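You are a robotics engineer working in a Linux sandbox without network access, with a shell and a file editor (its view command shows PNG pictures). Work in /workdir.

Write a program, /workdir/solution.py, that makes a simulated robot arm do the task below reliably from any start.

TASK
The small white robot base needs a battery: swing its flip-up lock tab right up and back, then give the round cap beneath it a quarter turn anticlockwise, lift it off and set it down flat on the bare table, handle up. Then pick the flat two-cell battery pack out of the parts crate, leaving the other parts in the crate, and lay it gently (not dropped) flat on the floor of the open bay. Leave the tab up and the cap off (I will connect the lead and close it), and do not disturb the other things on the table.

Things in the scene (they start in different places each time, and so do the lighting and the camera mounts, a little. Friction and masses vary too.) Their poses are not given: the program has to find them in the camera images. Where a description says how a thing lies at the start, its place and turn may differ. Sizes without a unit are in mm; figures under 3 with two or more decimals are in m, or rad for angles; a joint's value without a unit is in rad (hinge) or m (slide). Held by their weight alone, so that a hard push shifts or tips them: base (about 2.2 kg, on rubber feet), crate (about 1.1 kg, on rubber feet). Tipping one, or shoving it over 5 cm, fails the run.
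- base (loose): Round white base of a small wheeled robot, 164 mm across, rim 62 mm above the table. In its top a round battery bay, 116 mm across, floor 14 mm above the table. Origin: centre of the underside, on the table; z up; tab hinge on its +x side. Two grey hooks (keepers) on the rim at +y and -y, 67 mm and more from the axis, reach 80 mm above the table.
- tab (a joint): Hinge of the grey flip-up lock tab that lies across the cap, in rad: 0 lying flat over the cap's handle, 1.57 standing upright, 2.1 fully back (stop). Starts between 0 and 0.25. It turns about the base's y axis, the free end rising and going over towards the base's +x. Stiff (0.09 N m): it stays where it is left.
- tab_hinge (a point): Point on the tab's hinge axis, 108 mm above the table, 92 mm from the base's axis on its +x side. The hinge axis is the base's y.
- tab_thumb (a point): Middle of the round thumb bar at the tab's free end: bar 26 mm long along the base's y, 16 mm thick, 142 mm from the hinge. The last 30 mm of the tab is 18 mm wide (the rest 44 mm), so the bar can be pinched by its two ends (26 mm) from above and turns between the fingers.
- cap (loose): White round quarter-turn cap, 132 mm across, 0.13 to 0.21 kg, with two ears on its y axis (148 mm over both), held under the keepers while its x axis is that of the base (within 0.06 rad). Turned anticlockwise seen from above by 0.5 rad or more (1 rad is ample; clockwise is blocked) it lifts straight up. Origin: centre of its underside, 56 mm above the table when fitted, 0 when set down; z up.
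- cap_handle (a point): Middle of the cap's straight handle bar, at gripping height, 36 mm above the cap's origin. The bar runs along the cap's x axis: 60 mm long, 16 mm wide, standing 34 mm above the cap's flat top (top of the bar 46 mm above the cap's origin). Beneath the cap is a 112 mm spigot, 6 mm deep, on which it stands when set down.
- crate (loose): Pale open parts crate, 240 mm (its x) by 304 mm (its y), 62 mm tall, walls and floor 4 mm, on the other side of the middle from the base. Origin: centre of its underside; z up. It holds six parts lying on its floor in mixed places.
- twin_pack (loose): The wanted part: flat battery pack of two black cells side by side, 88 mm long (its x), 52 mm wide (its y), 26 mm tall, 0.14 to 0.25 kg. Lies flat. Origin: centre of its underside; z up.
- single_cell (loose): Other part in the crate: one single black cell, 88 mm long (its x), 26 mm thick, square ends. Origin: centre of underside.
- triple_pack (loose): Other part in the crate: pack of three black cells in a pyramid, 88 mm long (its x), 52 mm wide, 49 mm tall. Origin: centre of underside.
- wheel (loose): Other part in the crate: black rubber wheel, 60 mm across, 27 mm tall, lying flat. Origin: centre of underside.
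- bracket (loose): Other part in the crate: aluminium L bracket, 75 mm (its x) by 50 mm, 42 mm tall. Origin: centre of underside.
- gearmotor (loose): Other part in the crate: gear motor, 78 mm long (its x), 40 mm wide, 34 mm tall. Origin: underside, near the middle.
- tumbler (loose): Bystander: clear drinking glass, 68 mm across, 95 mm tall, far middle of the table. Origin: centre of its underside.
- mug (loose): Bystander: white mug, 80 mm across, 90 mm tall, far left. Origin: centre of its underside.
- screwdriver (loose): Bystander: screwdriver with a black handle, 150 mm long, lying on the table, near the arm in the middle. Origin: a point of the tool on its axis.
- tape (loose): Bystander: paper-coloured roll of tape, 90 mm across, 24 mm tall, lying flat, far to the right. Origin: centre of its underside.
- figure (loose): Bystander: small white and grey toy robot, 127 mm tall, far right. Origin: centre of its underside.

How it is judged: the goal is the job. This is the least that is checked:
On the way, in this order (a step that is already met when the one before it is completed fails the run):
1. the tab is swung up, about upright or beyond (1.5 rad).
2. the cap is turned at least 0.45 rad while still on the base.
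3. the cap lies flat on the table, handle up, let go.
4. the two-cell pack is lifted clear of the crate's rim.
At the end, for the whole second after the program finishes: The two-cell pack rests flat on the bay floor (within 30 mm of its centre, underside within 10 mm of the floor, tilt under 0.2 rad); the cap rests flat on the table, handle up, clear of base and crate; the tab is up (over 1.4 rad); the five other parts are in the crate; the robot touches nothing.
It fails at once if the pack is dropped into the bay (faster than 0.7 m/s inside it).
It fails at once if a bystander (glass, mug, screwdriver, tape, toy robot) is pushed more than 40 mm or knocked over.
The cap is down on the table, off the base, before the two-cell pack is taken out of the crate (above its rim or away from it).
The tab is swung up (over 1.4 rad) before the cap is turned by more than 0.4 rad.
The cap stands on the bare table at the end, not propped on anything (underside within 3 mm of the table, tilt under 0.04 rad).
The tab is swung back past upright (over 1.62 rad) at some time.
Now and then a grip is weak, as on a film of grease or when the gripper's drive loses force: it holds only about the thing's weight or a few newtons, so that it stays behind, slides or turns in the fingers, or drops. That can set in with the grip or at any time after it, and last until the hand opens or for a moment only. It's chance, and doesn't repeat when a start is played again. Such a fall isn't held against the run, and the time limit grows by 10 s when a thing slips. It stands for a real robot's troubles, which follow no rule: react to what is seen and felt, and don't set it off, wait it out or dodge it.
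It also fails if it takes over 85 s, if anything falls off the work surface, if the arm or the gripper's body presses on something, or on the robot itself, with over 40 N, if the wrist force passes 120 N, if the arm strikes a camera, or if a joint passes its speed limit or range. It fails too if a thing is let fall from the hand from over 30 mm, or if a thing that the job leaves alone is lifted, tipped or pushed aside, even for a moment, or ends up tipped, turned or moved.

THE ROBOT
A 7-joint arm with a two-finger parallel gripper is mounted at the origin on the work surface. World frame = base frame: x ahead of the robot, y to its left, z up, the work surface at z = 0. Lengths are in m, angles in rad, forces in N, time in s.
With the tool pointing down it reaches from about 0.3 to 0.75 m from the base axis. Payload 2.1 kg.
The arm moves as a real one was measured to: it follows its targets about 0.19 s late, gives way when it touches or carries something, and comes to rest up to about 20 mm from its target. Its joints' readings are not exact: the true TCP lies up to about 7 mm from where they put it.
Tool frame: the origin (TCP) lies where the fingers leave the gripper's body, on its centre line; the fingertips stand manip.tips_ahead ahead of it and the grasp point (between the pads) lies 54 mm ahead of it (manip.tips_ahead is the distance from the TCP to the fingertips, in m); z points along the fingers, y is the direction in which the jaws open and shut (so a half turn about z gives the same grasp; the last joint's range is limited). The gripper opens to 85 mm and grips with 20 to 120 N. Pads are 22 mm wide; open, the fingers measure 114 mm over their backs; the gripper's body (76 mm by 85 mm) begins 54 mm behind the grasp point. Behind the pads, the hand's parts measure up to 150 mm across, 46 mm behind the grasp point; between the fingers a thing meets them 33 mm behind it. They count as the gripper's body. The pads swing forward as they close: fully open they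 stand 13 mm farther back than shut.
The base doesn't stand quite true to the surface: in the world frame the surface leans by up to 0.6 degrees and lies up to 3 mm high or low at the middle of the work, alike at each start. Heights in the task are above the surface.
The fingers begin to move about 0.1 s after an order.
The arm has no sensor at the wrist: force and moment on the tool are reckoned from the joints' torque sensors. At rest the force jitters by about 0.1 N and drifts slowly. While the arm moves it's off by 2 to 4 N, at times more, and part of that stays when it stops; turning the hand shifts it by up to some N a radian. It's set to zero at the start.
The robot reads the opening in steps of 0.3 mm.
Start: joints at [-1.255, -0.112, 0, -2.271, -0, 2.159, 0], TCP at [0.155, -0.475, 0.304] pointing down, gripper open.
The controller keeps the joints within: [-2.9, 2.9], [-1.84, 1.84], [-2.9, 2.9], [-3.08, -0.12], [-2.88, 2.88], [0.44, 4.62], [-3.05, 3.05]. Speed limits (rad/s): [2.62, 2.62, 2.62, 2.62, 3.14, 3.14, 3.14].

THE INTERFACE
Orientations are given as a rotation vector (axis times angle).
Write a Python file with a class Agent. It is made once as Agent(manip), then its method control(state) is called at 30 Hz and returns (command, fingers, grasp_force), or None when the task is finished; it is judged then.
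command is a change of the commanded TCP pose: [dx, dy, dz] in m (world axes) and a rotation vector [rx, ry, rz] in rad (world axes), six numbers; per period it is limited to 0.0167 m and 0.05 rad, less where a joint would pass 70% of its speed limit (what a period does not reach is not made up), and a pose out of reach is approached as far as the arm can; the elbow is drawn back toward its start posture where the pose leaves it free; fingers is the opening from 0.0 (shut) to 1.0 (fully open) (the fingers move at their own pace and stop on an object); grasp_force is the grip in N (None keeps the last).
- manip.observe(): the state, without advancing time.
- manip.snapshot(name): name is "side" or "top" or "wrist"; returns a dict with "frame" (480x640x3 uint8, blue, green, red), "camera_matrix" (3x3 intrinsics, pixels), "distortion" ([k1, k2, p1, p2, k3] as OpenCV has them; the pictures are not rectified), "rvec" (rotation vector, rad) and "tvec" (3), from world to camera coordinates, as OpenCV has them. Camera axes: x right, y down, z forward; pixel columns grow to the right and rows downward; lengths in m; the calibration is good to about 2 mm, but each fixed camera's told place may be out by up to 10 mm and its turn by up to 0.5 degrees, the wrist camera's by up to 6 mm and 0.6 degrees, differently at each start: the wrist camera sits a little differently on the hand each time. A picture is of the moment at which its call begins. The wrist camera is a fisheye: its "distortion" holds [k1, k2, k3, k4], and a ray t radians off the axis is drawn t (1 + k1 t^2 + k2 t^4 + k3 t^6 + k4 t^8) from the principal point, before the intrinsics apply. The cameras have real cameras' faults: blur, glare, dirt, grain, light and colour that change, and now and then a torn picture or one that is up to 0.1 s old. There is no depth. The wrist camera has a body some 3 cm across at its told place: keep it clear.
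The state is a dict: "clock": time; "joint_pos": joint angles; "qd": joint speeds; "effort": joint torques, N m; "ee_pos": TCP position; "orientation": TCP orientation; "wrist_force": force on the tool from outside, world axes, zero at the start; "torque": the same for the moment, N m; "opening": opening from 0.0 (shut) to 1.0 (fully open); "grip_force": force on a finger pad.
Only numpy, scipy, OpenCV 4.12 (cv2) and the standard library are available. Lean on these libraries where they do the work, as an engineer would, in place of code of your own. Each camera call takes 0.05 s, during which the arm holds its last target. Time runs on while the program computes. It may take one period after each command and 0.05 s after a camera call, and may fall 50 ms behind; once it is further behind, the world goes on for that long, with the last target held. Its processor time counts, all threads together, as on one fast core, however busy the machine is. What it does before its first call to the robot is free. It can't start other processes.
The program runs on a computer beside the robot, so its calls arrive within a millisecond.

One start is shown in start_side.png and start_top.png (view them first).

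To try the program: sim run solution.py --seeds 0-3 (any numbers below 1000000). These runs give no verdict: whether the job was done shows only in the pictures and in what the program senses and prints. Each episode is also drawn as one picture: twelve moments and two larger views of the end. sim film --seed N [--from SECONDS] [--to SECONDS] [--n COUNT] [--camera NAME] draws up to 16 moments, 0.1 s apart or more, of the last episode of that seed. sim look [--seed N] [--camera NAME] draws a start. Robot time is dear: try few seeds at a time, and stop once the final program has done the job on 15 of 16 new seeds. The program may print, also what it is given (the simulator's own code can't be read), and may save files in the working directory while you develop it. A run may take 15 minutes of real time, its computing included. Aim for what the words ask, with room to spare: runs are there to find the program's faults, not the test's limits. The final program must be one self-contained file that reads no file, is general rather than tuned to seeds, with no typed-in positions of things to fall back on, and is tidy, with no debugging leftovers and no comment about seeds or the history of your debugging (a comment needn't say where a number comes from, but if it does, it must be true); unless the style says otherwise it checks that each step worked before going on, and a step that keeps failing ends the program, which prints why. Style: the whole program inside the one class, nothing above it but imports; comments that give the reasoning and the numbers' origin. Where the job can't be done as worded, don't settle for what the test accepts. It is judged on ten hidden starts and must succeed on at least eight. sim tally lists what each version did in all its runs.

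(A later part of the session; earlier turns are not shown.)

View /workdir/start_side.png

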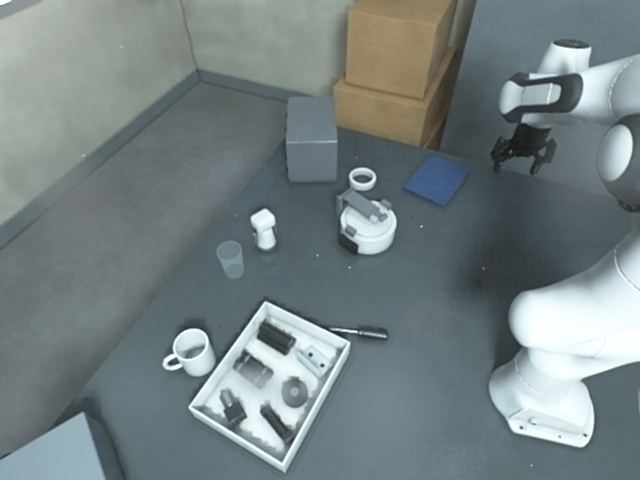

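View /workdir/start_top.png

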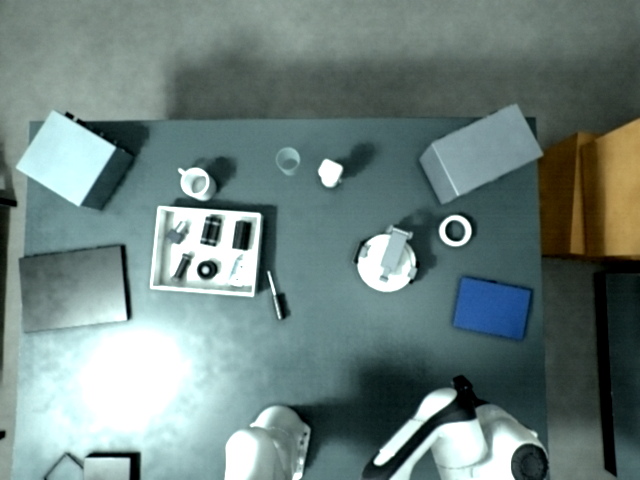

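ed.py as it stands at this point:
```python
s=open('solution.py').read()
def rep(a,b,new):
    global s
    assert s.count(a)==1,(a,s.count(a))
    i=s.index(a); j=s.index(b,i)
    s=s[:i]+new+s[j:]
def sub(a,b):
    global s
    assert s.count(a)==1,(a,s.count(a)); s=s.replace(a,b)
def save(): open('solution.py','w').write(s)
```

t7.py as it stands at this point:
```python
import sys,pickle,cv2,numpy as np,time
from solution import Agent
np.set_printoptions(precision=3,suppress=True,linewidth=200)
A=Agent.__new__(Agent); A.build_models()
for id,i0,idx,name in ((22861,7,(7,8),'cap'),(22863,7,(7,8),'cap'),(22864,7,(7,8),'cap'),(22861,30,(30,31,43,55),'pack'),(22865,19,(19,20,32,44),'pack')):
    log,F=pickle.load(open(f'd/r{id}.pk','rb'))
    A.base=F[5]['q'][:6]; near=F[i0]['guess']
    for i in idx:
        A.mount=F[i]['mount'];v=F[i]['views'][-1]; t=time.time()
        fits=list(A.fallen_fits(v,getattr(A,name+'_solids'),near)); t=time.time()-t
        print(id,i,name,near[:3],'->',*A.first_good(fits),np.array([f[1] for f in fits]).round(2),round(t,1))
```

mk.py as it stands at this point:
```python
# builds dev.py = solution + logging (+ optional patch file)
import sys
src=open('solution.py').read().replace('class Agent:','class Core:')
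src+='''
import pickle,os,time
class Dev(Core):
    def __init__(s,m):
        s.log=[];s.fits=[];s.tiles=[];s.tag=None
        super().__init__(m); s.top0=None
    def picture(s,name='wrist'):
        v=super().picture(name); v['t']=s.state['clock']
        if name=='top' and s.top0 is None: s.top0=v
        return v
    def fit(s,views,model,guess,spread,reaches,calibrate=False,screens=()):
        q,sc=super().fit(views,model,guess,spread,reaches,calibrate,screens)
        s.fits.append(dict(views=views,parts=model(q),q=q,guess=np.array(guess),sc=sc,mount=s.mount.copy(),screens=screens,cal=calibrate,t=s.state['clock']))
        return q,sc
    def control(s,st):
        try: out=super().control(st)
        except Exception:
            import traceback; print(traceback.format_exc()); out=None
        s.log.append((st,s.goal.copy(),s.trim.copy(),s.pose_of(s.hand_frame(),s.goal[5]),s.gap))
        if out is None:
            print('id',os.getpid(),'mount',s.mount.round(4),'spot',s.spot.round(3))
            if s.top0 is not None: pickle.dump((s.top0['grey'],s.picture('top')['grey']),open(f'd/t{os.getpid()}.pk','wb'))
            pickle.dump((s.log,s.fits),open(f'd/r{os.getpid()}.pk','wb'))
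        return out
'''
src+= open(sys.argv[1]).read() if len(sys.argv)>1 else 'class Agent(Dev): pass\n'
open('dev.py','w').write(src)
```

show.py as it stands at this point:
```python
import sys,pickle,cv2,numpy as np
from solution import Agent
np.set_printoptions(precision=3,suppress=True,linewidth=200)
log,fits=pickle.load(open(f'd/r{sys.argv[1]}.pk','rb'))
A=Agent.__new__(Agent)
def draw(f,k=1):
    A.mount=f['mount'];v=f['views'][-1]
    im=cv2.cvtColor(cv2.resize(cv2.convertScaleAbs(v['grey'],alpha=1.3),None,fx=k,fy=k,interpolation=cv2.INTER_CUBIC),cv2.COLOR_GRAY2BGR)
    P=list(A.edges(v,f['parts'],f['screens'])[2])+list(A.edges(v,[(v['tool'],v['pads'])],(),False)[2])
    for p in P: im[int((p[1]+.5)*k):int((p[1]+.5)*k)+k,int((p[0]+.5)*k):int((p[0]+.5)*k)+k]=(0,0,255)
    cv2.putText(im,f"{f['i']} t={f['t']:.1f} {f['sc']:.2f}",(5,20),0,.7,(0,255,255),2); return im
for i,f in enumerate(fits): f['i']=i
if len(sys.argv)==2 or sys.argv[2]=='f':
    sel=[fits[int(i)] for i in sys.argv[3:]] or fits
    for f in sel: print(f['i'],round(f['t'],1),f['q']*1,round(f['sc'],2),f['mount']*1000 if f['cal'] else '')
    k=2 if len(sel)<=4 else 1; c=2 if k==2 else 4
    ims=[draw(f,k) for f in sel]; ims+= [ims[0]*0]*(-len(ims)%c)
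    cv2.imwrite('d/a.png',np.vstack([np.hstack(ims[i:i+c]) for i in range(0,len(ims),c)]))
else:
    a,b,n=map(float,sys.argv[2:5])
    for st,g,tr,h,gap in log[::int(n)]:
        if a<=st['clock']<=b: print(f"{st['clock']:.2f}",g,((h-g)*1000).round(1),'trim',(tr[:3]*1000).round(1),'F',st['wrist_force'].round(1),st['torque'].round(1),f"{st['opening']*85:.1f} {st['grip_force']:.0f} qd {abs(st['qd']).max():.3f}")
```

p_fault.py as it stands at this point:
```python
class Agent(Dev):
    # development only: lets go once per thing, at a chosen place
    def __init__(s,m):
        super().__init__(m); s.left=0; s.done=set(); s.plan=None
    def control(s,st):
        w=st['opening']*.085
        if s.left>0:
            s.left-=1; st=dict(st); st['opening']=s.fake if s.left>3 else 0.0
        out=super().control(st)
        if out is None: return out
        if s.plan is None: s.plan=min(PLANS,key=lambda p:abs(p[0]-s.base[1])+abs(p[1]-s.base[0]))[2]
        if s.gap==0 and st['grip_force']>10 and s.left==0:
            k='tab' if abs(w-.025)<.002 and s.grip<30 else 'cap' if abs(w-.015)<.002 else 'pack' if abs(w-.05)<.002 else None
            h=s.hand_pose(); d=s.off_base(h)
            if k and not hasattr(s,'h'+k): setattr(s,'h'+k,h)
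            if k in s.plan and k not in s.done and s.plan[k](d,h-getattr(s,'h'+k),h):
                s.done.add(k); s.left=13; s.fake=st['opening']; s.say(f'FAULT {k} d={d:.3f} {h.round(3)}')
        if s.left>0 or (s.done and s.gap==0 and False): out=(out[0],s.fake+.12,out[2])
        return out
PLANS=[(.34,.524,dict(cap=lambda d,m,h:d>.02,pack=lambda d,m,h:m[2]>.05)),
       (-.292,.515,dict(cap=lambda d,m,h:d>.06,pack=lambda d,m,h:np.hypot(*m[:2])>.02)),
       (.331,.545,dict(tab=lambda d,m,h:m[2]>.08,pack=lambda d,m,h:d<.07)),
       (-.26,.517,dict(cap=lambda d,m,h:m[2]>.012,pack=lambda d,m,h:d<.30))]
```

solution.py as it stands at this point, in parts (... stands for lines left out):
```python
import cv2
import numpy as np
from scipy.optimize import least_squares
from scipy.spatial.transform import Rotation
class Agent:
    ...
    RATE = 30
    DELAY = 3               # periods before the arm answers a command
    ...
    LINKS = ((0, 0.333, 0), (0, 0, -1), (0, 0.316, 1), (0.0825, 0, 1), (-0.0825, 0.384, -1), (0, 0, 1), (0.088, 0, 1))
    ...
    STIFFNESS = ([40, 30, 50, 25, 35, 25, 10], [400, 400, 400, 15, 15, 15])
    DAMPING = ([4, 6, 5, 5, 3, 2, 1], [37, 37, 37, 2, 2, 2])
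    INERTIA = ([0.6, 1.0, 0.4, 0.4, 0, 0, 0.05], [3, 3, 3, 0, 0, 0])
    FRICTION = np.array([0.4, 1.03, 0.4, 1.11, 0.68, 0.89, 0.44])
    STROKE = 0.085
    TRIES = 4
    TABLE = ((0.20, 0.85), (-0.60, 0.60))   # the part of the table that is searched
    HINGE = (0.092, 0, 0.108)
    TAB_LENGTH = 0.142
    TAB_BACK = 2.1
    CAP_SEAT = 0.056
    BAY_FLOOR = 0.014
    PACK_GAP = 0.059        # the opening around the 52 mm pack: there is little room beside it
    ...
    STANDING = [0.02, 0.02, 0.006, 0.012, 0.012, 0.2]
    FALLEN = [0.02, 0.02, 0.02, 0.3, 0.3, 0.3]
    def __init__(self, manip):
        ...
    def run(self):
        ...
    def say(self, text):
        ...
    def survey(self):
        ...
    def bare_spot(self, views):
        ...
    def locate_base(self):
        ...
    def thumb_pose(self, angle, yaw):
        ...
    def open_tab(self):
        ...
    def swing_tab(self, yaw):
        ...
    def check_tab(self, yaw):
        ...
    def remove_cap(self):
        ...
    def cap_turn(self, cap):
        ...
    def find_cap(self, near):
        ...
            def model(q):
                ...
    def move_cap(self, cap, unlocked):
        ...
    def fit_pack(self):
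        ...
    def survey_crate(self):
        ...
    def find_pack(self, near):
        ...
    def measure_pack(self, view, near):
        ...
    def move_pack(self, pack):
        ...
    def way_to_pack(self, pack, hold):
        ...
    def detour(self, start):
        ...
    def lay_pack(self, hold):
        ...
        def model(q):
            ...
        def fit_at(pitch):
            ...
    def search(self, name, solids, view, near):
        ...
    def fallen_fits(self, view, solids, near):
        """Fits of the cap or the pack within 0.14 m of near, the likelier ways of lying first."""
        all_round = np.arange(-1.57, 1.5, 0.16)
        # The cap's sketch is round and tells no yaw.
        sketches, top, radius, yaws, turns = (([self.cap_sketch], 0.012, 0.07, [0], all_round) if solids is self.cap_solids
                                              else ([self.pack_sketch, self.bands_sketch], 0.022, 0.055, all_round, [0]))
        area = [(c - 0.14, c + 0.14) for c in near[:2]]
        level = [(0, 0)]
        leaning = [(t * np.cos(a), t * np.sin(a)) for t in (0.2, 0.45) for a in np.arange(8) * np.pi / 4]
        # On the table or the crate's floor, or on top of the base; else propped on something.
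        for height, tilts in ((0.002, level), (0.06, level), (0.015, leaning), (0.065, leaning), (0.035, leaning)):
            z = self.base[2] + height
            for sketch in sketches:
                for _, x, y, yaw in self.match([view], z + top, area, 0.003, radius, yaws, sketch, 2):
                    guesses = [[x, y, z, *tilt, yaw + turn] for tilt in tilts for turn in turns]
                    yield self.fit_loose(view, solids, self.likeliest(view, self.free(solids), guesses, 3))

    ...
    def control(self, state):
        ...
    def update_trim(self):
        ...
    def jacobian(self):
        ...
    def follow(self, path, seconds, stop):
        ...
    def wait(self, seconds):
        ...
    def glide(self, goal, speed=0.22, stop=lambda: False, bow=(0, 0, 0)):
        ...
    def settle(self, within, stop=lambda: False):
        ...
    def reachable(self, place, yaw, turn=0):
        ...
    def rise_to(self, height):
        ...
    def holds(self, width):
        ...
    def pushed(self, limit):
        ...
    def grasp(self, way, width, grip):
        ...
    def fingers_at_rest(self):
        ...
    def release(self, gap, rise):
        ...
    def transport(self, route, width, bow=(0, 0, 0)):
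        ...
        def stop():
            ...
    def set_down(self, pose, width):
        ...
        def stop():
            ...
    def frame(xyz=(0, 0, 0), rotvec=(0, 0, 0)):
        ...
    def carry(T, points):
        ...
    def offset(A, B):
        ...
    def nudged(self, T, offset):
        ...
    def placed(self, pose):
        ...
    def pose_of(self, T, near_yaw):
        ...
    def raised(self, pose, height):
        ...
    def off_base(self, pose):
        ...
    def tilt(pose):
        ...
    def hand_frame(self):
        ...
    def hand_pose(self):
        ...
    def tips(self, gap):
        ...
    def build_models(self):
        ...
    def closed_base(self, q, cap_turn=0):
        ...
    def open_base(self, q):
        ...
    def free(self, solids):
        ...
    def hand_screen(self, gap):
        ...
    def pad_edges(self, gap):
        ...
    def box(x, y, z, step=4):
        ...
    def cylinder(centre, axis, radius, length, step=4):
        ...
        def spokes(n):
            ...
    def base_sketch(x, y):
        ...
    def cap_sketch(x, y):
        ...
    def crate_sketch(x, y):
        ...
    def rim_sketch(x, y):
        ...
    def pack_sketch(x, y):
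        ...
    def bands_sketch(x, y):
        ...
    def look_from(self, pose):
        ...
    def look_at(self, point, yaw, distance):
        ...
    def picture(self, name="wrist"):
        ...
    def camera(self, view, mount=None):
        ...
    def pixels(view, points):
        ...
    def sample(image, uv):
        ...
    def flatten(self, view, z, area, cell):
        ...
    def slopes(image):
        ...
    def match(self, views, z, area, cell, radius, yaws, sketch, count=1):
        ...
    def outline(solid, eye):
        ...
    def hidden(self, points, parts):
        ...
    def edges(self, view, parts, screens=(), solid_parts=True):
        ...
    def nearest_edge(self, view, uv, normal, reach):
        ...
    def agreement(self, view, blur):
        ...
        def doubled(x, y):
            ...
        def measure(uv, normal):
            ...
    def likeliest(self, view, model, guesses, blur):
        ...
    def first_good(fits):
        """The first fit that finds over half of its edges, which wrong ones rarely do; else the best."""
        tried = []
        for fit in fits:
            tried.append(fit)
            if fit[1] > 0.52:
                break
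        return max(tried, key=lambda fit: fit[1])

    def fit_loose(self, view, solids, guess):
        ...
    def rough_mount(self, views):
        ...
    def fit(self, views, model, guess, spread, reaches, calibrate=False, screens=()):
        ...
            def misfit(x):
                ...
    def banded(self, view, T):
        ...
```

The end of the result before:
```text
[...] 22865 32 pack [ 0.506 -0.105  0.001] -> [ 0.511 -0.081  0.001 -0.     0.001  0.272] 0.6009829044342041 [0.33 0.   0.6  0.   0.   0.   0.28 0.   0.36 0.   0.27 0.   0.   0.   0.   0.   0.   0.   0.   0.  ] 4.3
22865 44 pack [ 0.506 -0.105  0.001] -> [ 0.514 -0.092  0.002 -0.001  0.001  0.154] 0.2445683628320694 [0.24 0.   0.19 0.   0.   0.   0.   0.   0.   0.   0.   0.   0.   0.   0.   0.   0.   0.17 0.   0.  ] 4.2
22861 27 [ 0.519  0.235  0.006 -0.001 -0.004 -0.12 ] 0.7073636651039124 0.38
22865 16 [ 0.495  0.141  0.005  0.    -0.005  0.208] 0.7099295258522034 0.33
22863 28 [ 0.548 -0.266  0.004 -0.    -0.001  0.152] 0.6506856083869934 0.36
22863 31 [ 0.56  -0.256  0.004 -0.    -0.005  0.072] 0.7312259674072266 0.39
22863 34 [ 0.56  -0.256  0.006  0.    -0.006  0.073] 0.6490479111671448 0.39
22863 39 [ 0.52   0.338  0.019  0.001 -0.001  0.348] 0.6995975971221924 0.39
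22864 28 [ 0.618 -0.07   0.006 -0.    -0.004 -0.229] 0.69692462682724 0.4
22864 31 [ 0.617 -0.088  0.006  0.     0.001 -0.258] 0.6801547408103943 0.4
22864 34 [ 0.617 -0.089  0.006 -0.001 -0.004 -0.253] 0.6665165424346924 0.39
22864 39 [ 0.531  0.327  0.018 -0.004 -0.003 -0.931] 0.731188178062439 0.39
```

```bash
cd /workdir && cat > e3.py <<'E'
from ed import *
sub('area, 0.003, radius, yaws, sketch, 2)','area, 0.002, radius, yaws, sketch, 2)')
sub('all_round = np.arange(-1.57, 1.5, 0.16)','all_round = np.arange(-1.57, 1.5, 0.14)')
sub('within 0.14 m of near','within 0.13 m of near')
sub('area = [(c - 0.14, c + 0.14) for c in near[:2]]','area = [(c - 0.13, c + 0.13) for c in near[:2]]')
sub('if fit[1] > 0.52:','if fit[1] > 0.47:')
sub('finds over half of its edges','finds about half of its edges')
save()
E
python3 e3.py && python3 t7.py | cut -c1-200
cat > p_fault.py <<'E'
class Agent(Dev):
    # development only: lets go once per thing, at a chosen place
    def __init__(s,m):
        super().__init__(m); s.left=0; s.done=set(); s.plan=None
    def control(s,st):
        w=st['opening']*.085
        if s.left>0:
            s.left-=1; st=dict(st); st['opening']=s.fake if s.left>3 else 0.0
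        out=super().control(st)
        if out is None: return out
        if s.plan is None and s.gap==0: s.plan=min(PLANS,key=lambda p:abs(p[0]-s.base[5]))[1]
        if s.gap==0 and st['grip_force']>10 and s.left==0:
            k='tab' if abs(w-.025)<.002 and s.grip<30 else 'cap' if abs(w-.015)<.002 else 'pack' if abs(w-.05)<.002 else None
            h=s.hand_pose(); d=s.off_base(h)
            if k and not hasattr(s,'h'+k): setattr(s,'h'+k,h)
            if k in s.plan and k not in s.done and s.plan[k](d,h-getattr(s,'h'+k),h):
                s.done.add(k); s.left=13; s.fake=st['opening']; s.say(f'FAULT {k} d={d:.3f} {h.round(3)}')
        if s.left>0: out=(out[0],s.fake+.12,out[2])
        return out
PLANS=[(-.238,dict(cap=lambda d,m,h:m[2]>.042,pack=lambda d,m,h:d<.12)),
       (-.153,dict(tab=lambda d,m,h:m[2]>.08,pack=lambda d,m,h:d<.06)),
       (-.3,dict(cap=lambda d,m,h:d>.006 and m[2]>.03,pack=lambda d,m,h:d<.30))]
E
python3 mk.py p_fault.py && sim run dev.py --seeds 5-7 | tee out
```

```text
22861 7 cap [ 0.358 -0.229  0.001] -> [ 0.336 -0.23   0.002  0.002  0.002 -1.33 ] 0.725459635257721 [0.73 0.01 0.01 0.03 0.13 0.58 0.03 0.14 0.18 0.18] 5.7
22861 8 cap [ 0.358 -0.229  0.001] -> [ 0.335 -0.231  0.002 -0.004  0.006 -1.327] 0.8308709263801575 [ 0.83  0.14  0.29  0.03  0.65  0.16  0.29 -0.01  0.44 -0.06] 4.6
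22863 7 cap [0.412 0.31  0.005] -> [ 0.368  0.31   0.005 -0.003 -0.01   1.075] 0.6499553918838501 [0.65 0.27 0.13 0.15 0.46 0.13 0.2  0.12 0.22 0.16] 4.4
22863 8 cap [0.412 0.31  0.005] -> [ 0.369  0.308  0.005 -0.004 -0.001  1.09 ] 0.8092135190963745 [0.81 0.22 0.2  0.27 0.72 0.18 0.21 0.27 0.37 0.26] 4.7
22864 7 cap [0.416 0.298 0.004] -> [ 0.371  0.275  0.006 -0.004 -0.009  1.104] 0.6592103242874146 [0.66 0.23 0.27 0.12 0.42 0.19 0.26 0.01 0.21 0.2 ] 5.3
22864 8 cap [0.416 0.298 0.004] -> [ 0.371  0.273  0.006 -0.006 -0.005  1.112] 0.8082131147384644 [0.81 0.3  0.17 0.22 0.73 0.26 0.22 0.13 0.31 0.17] 6.3
22861 30 pack [0.52  0.141 0.001] -> [ 0.513  0.241  0.007  0.002  0.001 -0.417] 0.77093905210495 [0.77 0.   0.   0.76 0.   0.   0.   0.   0.   0.   0.   0.   0.   0.   0.   0.   0.   0.   0.   0.  ] 
22861 31 pack [0.52  0.141 0.001] -> [ 0.514  0.24   0.005  0.     0.001 -0.414] 0.7940182685852051 [0.79 0.   0.   0.   0.   0.   0.   0.23 0.71 0.   0.   0.   0.   0.   0.   0.21 0.66 0.   0.   0.  
22861 43 pack [0.52  0.141 0.001] -> [ 0.512  0.24   0.004  0.     0.001 -0.418] 0.7758062481880188 [0.78 0.23 0.   0.76 0.   0.   0.   0.   0.68 0.   0.   0.71 0.   0.   0.   0.   0.39 0.   0.   0.  
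22861 55 pack [0.52  0.141 0.001] -> [ 0.514  0.241  0.006  0.001 -0.001 -0.419] 0.8128308653831482 [0.81 0.   0.   0.   0.   0.   0.   0.   0.75 0.   0.   0.   0.   0.   0.   0.   0.56 0.   0.   0.  
22865 19 pack [ 0.506 -0.105  0.001] -> [ 0.513 -0.081  0.002 -0.    -0.001  0.268] 0.6093037128448486 [0.   0.25 0.61 0.   0.   0.   0.   0.   0.28 0.2  0.   0.   0.   0.   0.   0.   0.   0.   0.   0
22865 20 pack [ 0.506 -0.105  0.001] -> [ 0.512 -0.081  0.001 -0.     0.     0.27 ] 0.6130131483078003 [0.   0.29 0.61 0.   0.   0.   0.   0.   0.   0.   0.36 0.   0.   0.   0.   0.   0.   0.   0.   0
22865 32 pack [ 0.506 -0.105  0.001] -> [ 0.513 -0.091  0.002  0.    -0.001  0.254] 0.47508659958839417 [0.48 0.   0.62 0.   0.   0.   0.   0.16 0.41 0.   0.55 0.   0.   0.   0.   0.   0.   0.26 0.   
22865 44 pack [ 0.506 -0.105  0.001] -> [ 0.514 -0.088  0.    -0.    -0.     0.25 ] 0.47537654638290405 [0.48 0.   0.65 0.   0.   0.   0.   0.   0.   0.   0.   0.   0.   0.   0.   0.   0.   0.16 0.   
seed 5: ran (52.68 s, 1.88 s of it while the program computed)
  peaks (forces smoothed over 0.04 s; joint_speed as a share of its limit): {'wrist_N': 12.17, 'joint_speed': 0.5}
  printed:
      5.5 s  base at [ 0.516 -0.292  0.001 -0.003 -0.003 -0.238  0.274], fit 0.71
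     15.1 s  tab at 2.04 rad, fit 0.64
     16.4 s  cap on the base, turned 0.05 rad, fit 0.68
     21.6 s  turned the cap by 1.57 rad
     22.2 s  FAULT cap d=0.002 [ 0.516 -0.294  0.195  0.012  0.011  1.379]
     22.6 s  the load slipped
     24.4 s  searching for the cap
     25.7 s  cap at [ 0.511 -0.292  0.063  0.012  0.059  1.38 ], fit 0.69
     35.1 s  set down [ 0.9  0.8 -2. ] mm from the plan
     37.3 s  cap at [ 3.190e-01 -2.130e-01  1.000e-03 -2.700e-02 -1.000e-03 -1.085e+00], fit 0.77
     40.6 s  crate at [ 0.573  0.232  0.006  0.005 -0.004 -0.112], fit 0.63; pack at [ 0.518  0.235  0.005  0.     0.    -0.119], fit 0.79
     42.1 s  pack at [ 0.519  0.235  0.006 -0.001 -0.004 -0.12 ], fit 0.73
     46.9 s  FAULT pack d=0.112 [ 0.514 -0.18   0.183  0.005  0.002  0.407]
     47.2 s  the load slipped
     49.8 s  pack at [ 0.511 -0.262  0.014 -0.     0.     0.355], fit 0.00
     49.8 s  searching for the pack
     51.2 s  pack at [ 0.515 -0.281  0.013 -0.03  -0.018  0.079], fit 0.62
     51.2 s  done: tab up, cap on the table, pack in the bay
    id 4571 mount [ 0.0031 -0.0054  0.0011 -0.005  -0.003   0.0085] spot [ 0.316 -0.212]
seed 6: ran (54.03 s, 1.38 s of it while the program computed)
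  peaks (forces smoothed over 0.04 s; joint_speed as a share of its limit): {'wrist_N': 7.95, 'joint_speed': 0.47}
  printed:
      8.8 s  base at [ 0.529  0.331  0.004  0.001  0.001 -0.153  0.05 ], fit 0.67
     13.3 s  FAULT tab d=0.029 [ 0.501  0.335  0.256 -0.03  -0.138 -0.143]
     13.6 s  the tab slipped
     16.3 s  tab at 0.77 rad, fit 0.71
     25.1 s  tab at 2.07 rad, fit 0.61
     26.4 s  cap on the base, turned 0.06 rad, fit 0.65
     31.7 s  turned the cap by 1.57 rad
     35.5 s  set down [ 1.5  1.3 -0.6] mm from the plan
     37.4 s  cap at [ 0.335  0.269  0.005 -0.011 -0.006  0.755], fit 0.72
     40.5 s  crate at [ 0.556 -0.163  0.004 -0.001  0.002 -0.061], fit 0.78; pack at [ 0.618 -0.073  0.005 -0.001 -0.    -0.238], fit 0.65
     42.5 s  pack at [ 0.618 -0.069  0.006 -0.001 -0.003 -0.228], fit 0.68
     42.5 s  sliding the pack 14 mm away from the wall
     50.0 s  FAULT pack d=0.058 [ 0.505  0.279  0.181 -0.002  0.01  -0.842]
     50.3 s  the load slipped
     52.6 s  pack at [ 5.200e-01  3.270e-01  2.000e-02 -0.000e+00 -1.000e-03 -1.101e+00], fit 0.56
     52.6 s  done: tab up, cap on the table, pack in the bay
    id 4574 mount [ 0.003   0.0001 -0.0038 -0.0103 -0.0021 -0.0025] spot [0.334 0.268]
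seed 7: ran (61.66 s, 1.62 s of it while the program computed)
  peaks (forces smoothed over 0.04 s; joint_speed as a share of its limit): {'wrist_N': 11.02, 'joint_speed': 0.51}
  printed:
      5.3 s  base at [ 0.517 -0.27   0.     0.    -0.    -0.3    0.139], fit 0.70
     14.9 s  tab at 2.06 rad, fit 0.65
     16.3 s  cap on the base, turned 0.02 rad, fit 0.68
     21.5 s  turned the cap by 1.57 rad
     22.3 s  FAULT cap d=0.006 [ 0.512 -0.269  0.196  0.006  0.007  1.28 ]
     22.7 s  the load slipped
     24.6 s  searching for the cap
     25.6 s  cap at [ 0.48  -0.26   0.065 -0.021  0.008  1.188], fit 0.65
     31.2 s  set down [ 1.2 -0.9 -3.2] mm from the plan
     33.3 s  cap at [ 0.322 -0.213  0.002 -0.017  0.013  0.469], fit 0.70
     36.3 s  crate at [ 0.544  0.237  0.005  0.003 -0.003  0.046], fit 0.78; pack at [ 0.493  0.139  0.004  0.002 -0.     0.208], fit 0.81
     38.1 s  pack at [ 0.494  0.141  0.006  0.001 -0.001  0.215], fit 0.73
     38.1 s  sliding the pack 11 mm away from the wall
     44.8 s  FAULT pack d=0.292 [ 0.5    0.021  0.181  0.002 -0.001  0.306]
     45.2 s  the load slipped
     48.2 s  pack at [ 0.514 -0.092  0.004  0.    -0.001  0.342], fit 0.42
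     49.1 s  pack at [ 0.511 -0.084  0.002  0.001 -0.002  0.361], fit 0.61
     54.8 s  pack in the hand at [ 0.    -0.    -0.076  0.    -0.018  0.006], fit 0.63; bay fit 0.61
     58.2 s  set down [-1.6  1.1  0.6] mm from the plan
     60.1 s  pack at [ 0.515 -0.268  0.014  0.001 -0.002  0.475], fit 0.61
     60.1 s  done: tab up, cap on the table, pack in the bay
    id 4573 mount [-0.0002 -0.0007 -0.0016 -0.0099 -0.0024  0.0022] spot [ 0.322 -0.212]
seed 5 drawn, picture: /workdir/pics/film_56_5.png
seed 6 drawn, picture: /workdir/pics/film_56_6.png
seed 7 drawn, picture: /workdir/pics/film_56_7.png
3 run
```

View /workdir/pics/film_56_5.png

```bash
cd /workdir && sed -i 's/if fit\[1\] > 0.47:/if fit[1] > 0.5:/; s/finds about half of its edges/finds over half of its edges/' solution.py && python3 show.py 4571 25.5 35.5 6 | cut -c1-190; python3 show.py 4571 f $(python3 -c "
import pickle
_,F=pickle.load(open('d/r4571.pk','rb'))
print(*[i for i,f in enumerate(F) if len(f['views'])==2 and not f['cal']])")
```

View /workdir/d/a.png

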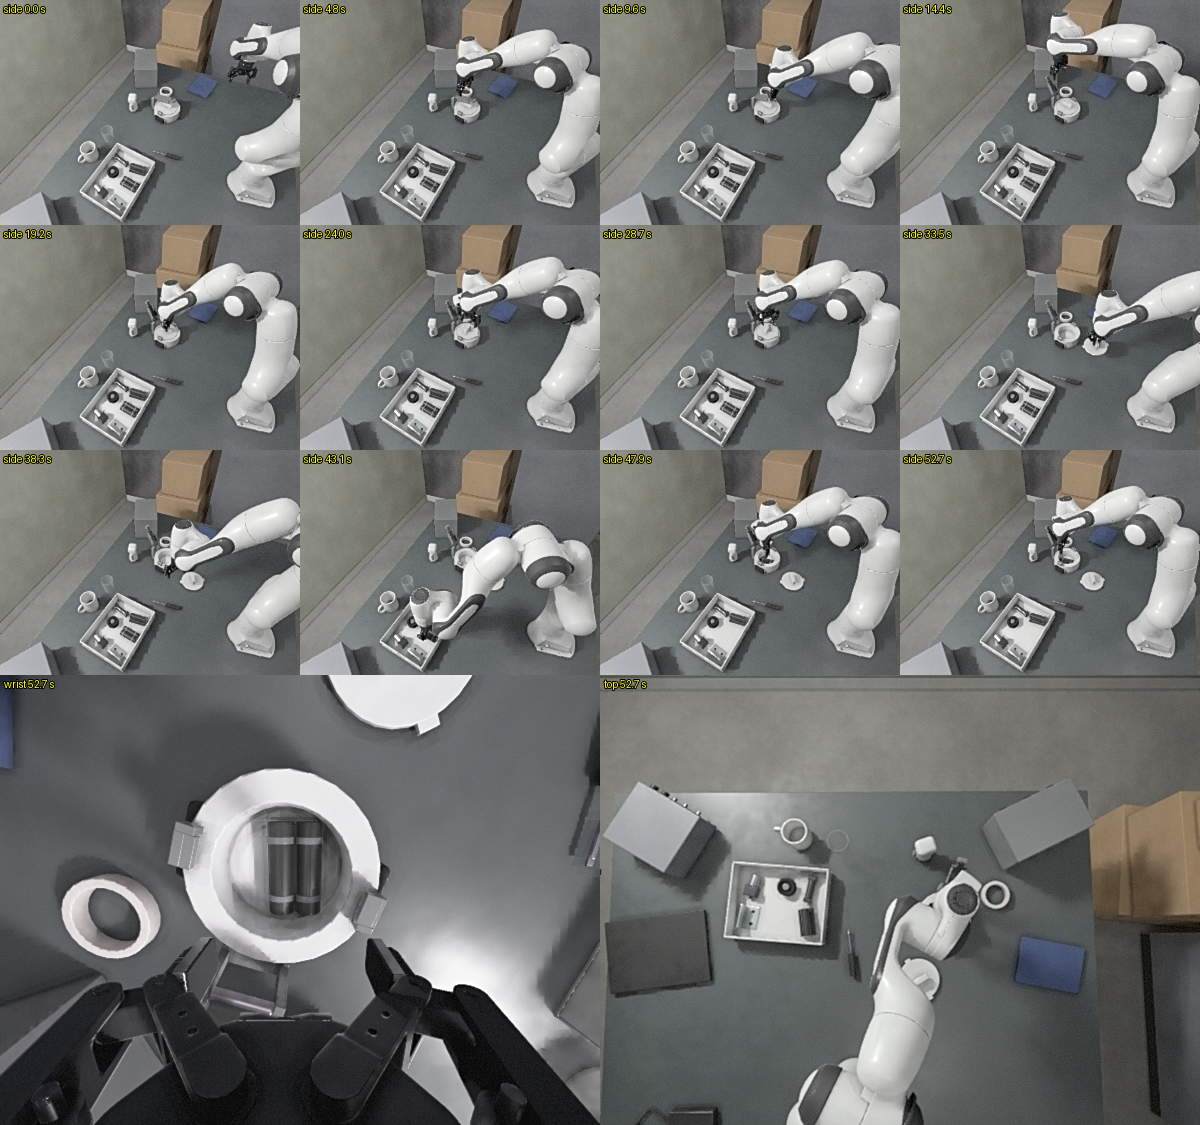

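```text
25.77 [ 0.519 -0.265  0.252  0.     0.     1.301] [0.7 0.5 0.  2.1 4.2 1.1] trim [6.5 0.2 3.1] F [ 0.1 -4.4  0.5] [-1.4  0.2  0.8] 84.9 0 qd 0.011
25.98 [ 0.519 -0.265  0.252  0.     0.     1.296] [0.5 0.1 0.1 2.1 4.1 4.2] trim [ 6.1 -0.7  2.8] F [ 0.6 -4.1  0.2] [-1.3 -0.1  0.8] 68.2 0 qd 0.018
26.18 [ 0.519 -0.265  0.252  0.     0.     1.277] [ 0.  -0.6  0.4  2.7  3.5 15.5] trim [ 6.4 -1.8  1.8] F [ 1.  -4.7  0.9] [-1.5 -0.1  1. ] 47.9 0 qd 0.075
26.38 [ 0.519 -0.266  0.251  0.     0.001  1.234] [-0.6 -1.2  1.   2.7  3.1 27.6] trim [ 7.5 -2.2  0.5] F [ 1.5 -3.   1.1] [-1.1 -0.2  0.7] 47.9 0 qd 0.213
26.57 [ 0.519 -0.267  0.25   0.001  0.003  1.158] [-0.8 -0.6  1.   3.4  4.  43.5] trim [ 8.5 -2.7 -0.2] F [ 1.1 -4.1  0.7] [-1.4 -0.2  0.9] 47.9 0 qd 0.374
26.77 [ 0.519 -0.268  0.247  0.001  0.005  1.045] [-1.   0.3  1.   3.8  4.3 62.8] trim [ 8.9 -3.3 -0.6] F [-0.3 -3.   0.3] [-1.   0.2  0.6] 47.9 0 qd 0.546
26.98 [ 0.519 -0.269  0.244  0.002  0.008  0.893] [-1.4  0.4  1.3  3.7  3.5 83. ] trim [ 9.  -3.7 -1. ] F [ 0.9 -3.8  0.1] [-1.2 -0.3  0.8] 47.9 0 qd 0.736
27.18 [ 0.519 -0.271  0.241  0.002  0.011  0.702] [ -1.4   0.5   1.9   3.2   2.1 102.2] trim [ 9.  -4.1 -1.4] F [-0.6 -3.7 -0.3] [-1.2  0.2  0.8] 47.9 0 qd 0.925
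27.38 [ 0.519 -0.273  0.236  0.003  0.016  0.477] [ -1.2   0.6   2.5   2.2   0.4 119.1] trim [ 9.  -4.3 -1.8] F [-0.2 -3.6  0.4] [-1.1  0.2  0.7] 47.9 0 qd 1.092
27.57 [ 0.519 -0.275  0.231  0.004  0.021  0.225] [ -1.1   0.6   2.8   0.9  -1.2 132.1] trim [ 9.  -4.6 -2.1] F [ 0.2 -2.7 -0.5] [-0.9 -0.1  0.4] 47.9 0 qd 1.225
27.77 [ 0.519 -0.278  0.226  0.005  0.026 -0.045] [ -1.    0.6   3.1  -0.7  -2.4 140.3] trim [ 8.9 -4.7 -2.3] F [-0.2 -1.4  0.2] [-0.4  0.1  0.2] 47.9 0 qd 1.313
27.98 [ 0.519 -0.28   0.22   0.007  0.031 -0.323] [ -0.9   0.5   3.3  -2.5  -3.1 142.9] trim [ 8.9 -4.8 -2.3] F [-0.  -1.4 -0.2] [-0.5  0.   0.1] 47.9 0 qd 1.349
28.18 [ 0.519 -0.283  0.215  0.008  0.036 -0.597] [ -0.8   0.3   3.3  -4.3  -3.1 139.8] trim [ 8.8 -4.8 -2.3] F [-1.  -1.2 -0.1] [-0.4  0.3  0.3] 47.9 0 qd 1.331
28.38 [ 0.519 -0.285  0.21   0.009  0.041 -0.856] [ -0.8   0.2   3.2  -5.8  -2.4 131.3] trim [ 8.8 -4.7 -2.1] F [-0.4 -0.9  0.9] [-0.1  0.1  0.1] 47.9 0 qd 1.261
28.57 [ 0.519 -0.287  0.205  0.01   0.046 -1.091] [ -0.8   0.    2.8  -7.1  -1.1 118. ] trim [ 8.7 -4.5 -1.8] F [-0.7 -1.1  0.7] [-0.2  0.1  0.1] 47.9 0 qd 1.142
28.77 [ 0.519 -0.289  0.201  0.011  0.05  -1.294] [ -0.8  -0.2   2.4  -8.    0.5 101. ] trim [ 8.4 -4.1 -1.2] F [-0.1 -0.8 -0.6] [-0.3 -0.  -0.1] 47.9 0 qd 0.987
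28.98 [ 0.519 -0.291  0.198  0.011  0.053 -1.459] [-0.8 -0.4  2.  -8.3  2.3 81.6] trim [ 7.7 -3.4  0. ] F [ 0.9 -0.6 -0.7] [-0.3 -0.2 -0.2] 47.9 0 qd 0.808
29.18 [ 0.519 -0.292  0.195  0.012  0.055 -1.585] [-0.5 -0.8  1.8 -8.6  3.4 61.5] trim [ 7.2 -2.8  1. ] F [ 1.8 -1.7  0.8] [-0.4 -0.8 -0.5] 47.9 0 qd 0.621
29.38 [ 0.519 -0.293  0.193  0.012  0.057 -1.673] [-0.  -0.9  1.5 -9.1  4.3 42.2] trim [ 6.9 -2.1  1.7] F [ 0.8 -0.8 -0.4] [-0.3 -0.3 -0.2] 47.9 0 qd 0.439
29.57 [ 0.519 -0.293  0.192  0.012  0.058 -1.726] [ 0.3 -0.7  1.1 -9.1  5.  24.9] trim [ 6.6 -1.3  1.9] F [ 1.4 -0.3  0.5] [-0.  -0.6 -0.2] 47.9 0 qd 0.272
29.77 [ 0.519 -0.293  0.192  0.012  0.058 -1.753] [ 0.2 -0.4  0.8 -8.8  5.9 11.1] trim [ 6.5 -0.9  1.9] F [ 0.1 -1.1  0.4] [-0.3 -0.2 -0.2] 47.9 0 qd 0.133
29.98 [ 0.519 -0.293  0.192  0.012  0.058 -1.761] [ 0.1 -0.3  0.7 -8.4  6.   2.3] trim [ 6.4 -0.6  1.7] F [ 1.6 -1.7  1.1] [-0.4 -0.8 -0.4] 47.9 0 qd 0.041
30.18 [ 0.519 -0.293  0.191  0.012  0.059 -1.761] [ 0.1 -0.1  0.6 -4.9  4.7 -0.7] trim [ 5.7 -0.5 -5.6] F [ 2.3 -1.3  0.5] [-0.4 -0.9 -0.4] 47.9 0 qd 0.069
30.38 [ 0.518 -0.293  0.178  0.012  0.059 -1.761] [ 1.  -0.5 10.7 -1.6  2.7 -1.6] trim [  1.6  -0.5 -15.1] F [ 2.7 -0.7  1.3] [-0.2 -1.  -0.3] 47.9 0 qd 0.167
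30.57 [ 0.517 -0.293  0.159  0.012  0.059 -1.761] [ 0.9 -0.7 10.5 -4.3 -3.5 -1.9] trim [1.1 0.1 0.1] F [ 2.  -0.5  0.1] [-0.2 -0.8 -0.3] 47.9 0 qd 0.270
30.77 [ 0.517 -0.293  0.157  0.012  0.059 -1.761] [-0.9 -0.  -0.7 -2.6 -3.2 -2.4] trim [ 1.9 -0.  -0.9] F [ 1.7 -0.3 -0.8] [-0.2 -0.6 -0.2] 47.9 0 qd 0.050
30.98 [ 0.517 -0.293  0.157  0.012  0.059 -1.761] [-0.8  0.5 -1.6  1.  -3.7 -2.4] trim [ 2.2 -0.1 -0.5] F [ 2.4 -0.5 -1.1] [-0.3 -0.6 -0.3] 47.9 0 qd 0.043
31.18 [ 0.517 -0.293  0.157  0.012  0.059 -1.761] [-0.6  1.  -1.8  3.7 -4.9 -2.4] trim [ 2.2 -0.1 -0.5] F [ 1.9 -0.3 -0.2] [-0.2 -0.7 -0.2] 24.8 0 qd 0.038
31.38 [ 0.517 -0.293  0.157  0.012  0.059 -1.761] [-0.4  1.  -1.7  5.6 -6.6 -2.9] trim [ 2.2 -0.1 -0.4] F [ 1.6 -1.2  3.5] [-0.3 -0.6 -0.2] 14.8 61 qd 0.032
31.57 [ 0.517 -0.293  0.166  0.012  0.059 -1.761] [ -0.2   0.8 -10.4   6.6  -8.9  -3.4] trim [ 1.   1.3 28.4] F [ 0.7 -1.9 -1.9] [-0.6 -0.4 -0.4] 14.8 60 qd 0.035
31.77 [ 0.517 -0.293  0.193  0.012  0.059 -1.761] [  0.8  -0.3 -20.3  -2.6  -2.4   4.5] trim [ 3.5 -0.  10. ] F [ 1.3 -0.5 -2.3] [-0.2 -0.5 -0.2] 14.8 60 qd 0.353
31.98 [ 0.517 -0.293  0.199  0.012  0.058 -1.761] [ 3.  -0.9 -4.7 -5.9  3.3  3. ] trim [-2.2  2.4  9.1] F [ 2.6 -1.4 -0.5] [-0.5 -0.9 -0.4] 14.8 61 qd 0.099
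32.17 [ 0.508 -0.29   0.199  0.012  0.056 -1.732] [ 10.1  -3.3  -1.6  -6.3   4.5 -24.3] trim [-28.5  13.   13.7] F [ 2.6 -1.8 -0.9] [-0.5 -0.8 -0.4] 14.8 61 qd 0.193
32.38 [ 0.472 -0.275  0.199  0.01   0.045 -1.605] [ 24.6 -10.3  -0.7  -1.1   1.7 -82. ] trim [-48.7  23.   16.2] F [ 3.8 -1.8 -1.3] [-0.4 -1.1 -0.4] 14.8 60 qd 0.789
32.58 [ 0.411 -0.25   0.199  0.006  0.028 -1.392] [  36.5  -16.7    3.3    2.3   -2.1 -119.8] trim [-45.9  22.4  12.6] F [ 2.3 -1.6 -1. ] [-0.4 -0.7 -0.4] 14.8 60 qd 1.178
32.77 [ 0.353 -0.227  0.199  0.002  0.011 -1.189] [  33.6  -14.2    4.5    0.    -2.6 -101.1] trim [-24.1  10.7   5.6] F [ 0.2  0.5 -1.2] [ 0.  -0.2 -0.1] 14.8 60 qd 1.087
32.98 [ 0.321 -0.214  0.199  0.     0.002 -1.08 ] [ 16.9  -6.2   0.7  -2.3  -0.6 -45.7] trim [-3.1  0.1  1.3] F [-0.6 -0.4 -0.8] [-0.1 -0.2 -0.2] 14.8 60 qd 0.590
33.17 [ 0.316 -0.212  0.199  0.     0.    -1.061] [ 3.3  0.5 -2.3 -0.9  1.2 -4.7] trim [-2.7 -1.1  5.2] F [ 1.  -0.8 -1. ] [-0.1 -0.5 -0.4] 14.8 60 qd 0.112
33.38 [ 0.316 -0.212  0.197  0.     0.    -1.061] [ 0.4  0.8  0.2 -1.1 -1.   0.7] trim [ 0.7 -3.9 -7.1] F [ 0.1 -0.6 -1.1] [-0.2 -0.  -0.1] 14.8 60 qd 0.032
33.58 [ 0.316 -0.212  0.186  0.     0.    -1.061] [-1.   0.   7.4 -0.7  0.3  0.9] trim [  3.3  -2.2 -15.3] F [-0.3 -1.1 -1. ] [-0.3  0.1 -0. ] 14.8 60 qd 0.158
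33.77 [ 0.316 -0.212  0.164  0.     0.    -1.061] [-0.8 -0.  14.2 -1.  -0.6  0.1] trim [  4.2  -1.4 -19.1] F [ 1.6 -1.3 -0.4] [-0.2 -0.6 -0.4] 14.8 60 qd 0.376
33.98 [ 0.316 -0.212  0.136  0.     0.    -1.061] [-0.6 -0.2 16.3  0.5 -2.7 -1.1] trim [  3.5  -0.9 -15.7] F [ 0.4 -0.9 -0.5] [-0.  -0.2 -0.1] 14.8 60 qd 0.488
34.17 [ 0.316 -0.212  0.114  0.     0.    -1.061] [-0.8  0.3 12.2 -0.8 -2.8 -1.1] trim [ 2.5 -0.2 -7.3] F [ 0.8 -1.  -0.5] [-0.  -0.4 -0.2] 14.8 60 qd 0.409
34.38 [ 0.316 -0.212  0.103  0.     0.    -1.061] [-1.1  1.3  5.  -1.5 -1.6 -0.6] trim [ 5.3 -1.9 -0.5] F [-0.  -0.9 -2.7] [-0.4  0.1 -0.1] 14.8 60 qd 0.211
34.58 [ 0.316 -0.212  0.101  0.     0.    -1.061] [-1.7  2.5 -0.2 -0.4  2.   0.4] trim [ 7.1 -3.7 -1. ] F [ 0.9 -0.8 -1.7] [-0.2 -0.3 -0.3] 14.8 60 qd 0.040
34.77 [ 0.316 -0.212  0.1    0.     0.    -1.061] [-0.4  1.5  0.3 -0.7  1.9  0.7] trim [ 7.7 -4.  -4.7] F [-0.5 -0.6 -1.5] [-0.2  0.1  0. ] 14.8 60 qd 0.031
34.98 [ 0.316 -0.212  0.096  0.     0.    -1.061] [0.3 0.7 2.6 0.5 5.  0.8] trim [ 8.2 -3.7 -7. ] F [-0.  -0.2 -1.4] [-0.1  0.  -0. ] 14.8 60 qd 0.089
35.17 [ 0.317 -0.211  0.093  0.     0.006 -1.06 ] [ 0.8 -0.5  0.2 -1.2 -2.8  0. ] trim [ 7.6 -3.  -1.3] F [ 0.1 -0.3  5.1] [ 0.2  0.1 -0.2] 14.8 62 qd 0.052
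35.38 [ 0.317 -0.211  0.093  0.     0.006 -1.06 ] [ 2.2 -0.4  0.3 -1.6 -4.7  2.2] trim [ 7.7 -3.  -1.3] F [-0.2 -0.9 -0.4] [-0.3  0.1 -0.1] 33.1 0 qd 0.013
11 25.7 [ 0.511 -0.292  0.063  0.012  0.059  1.38 ] 0.69 
22 51.2 [ 0.515 -0.281  0.013 -0.03  -0.018  0.079] 0.62
```

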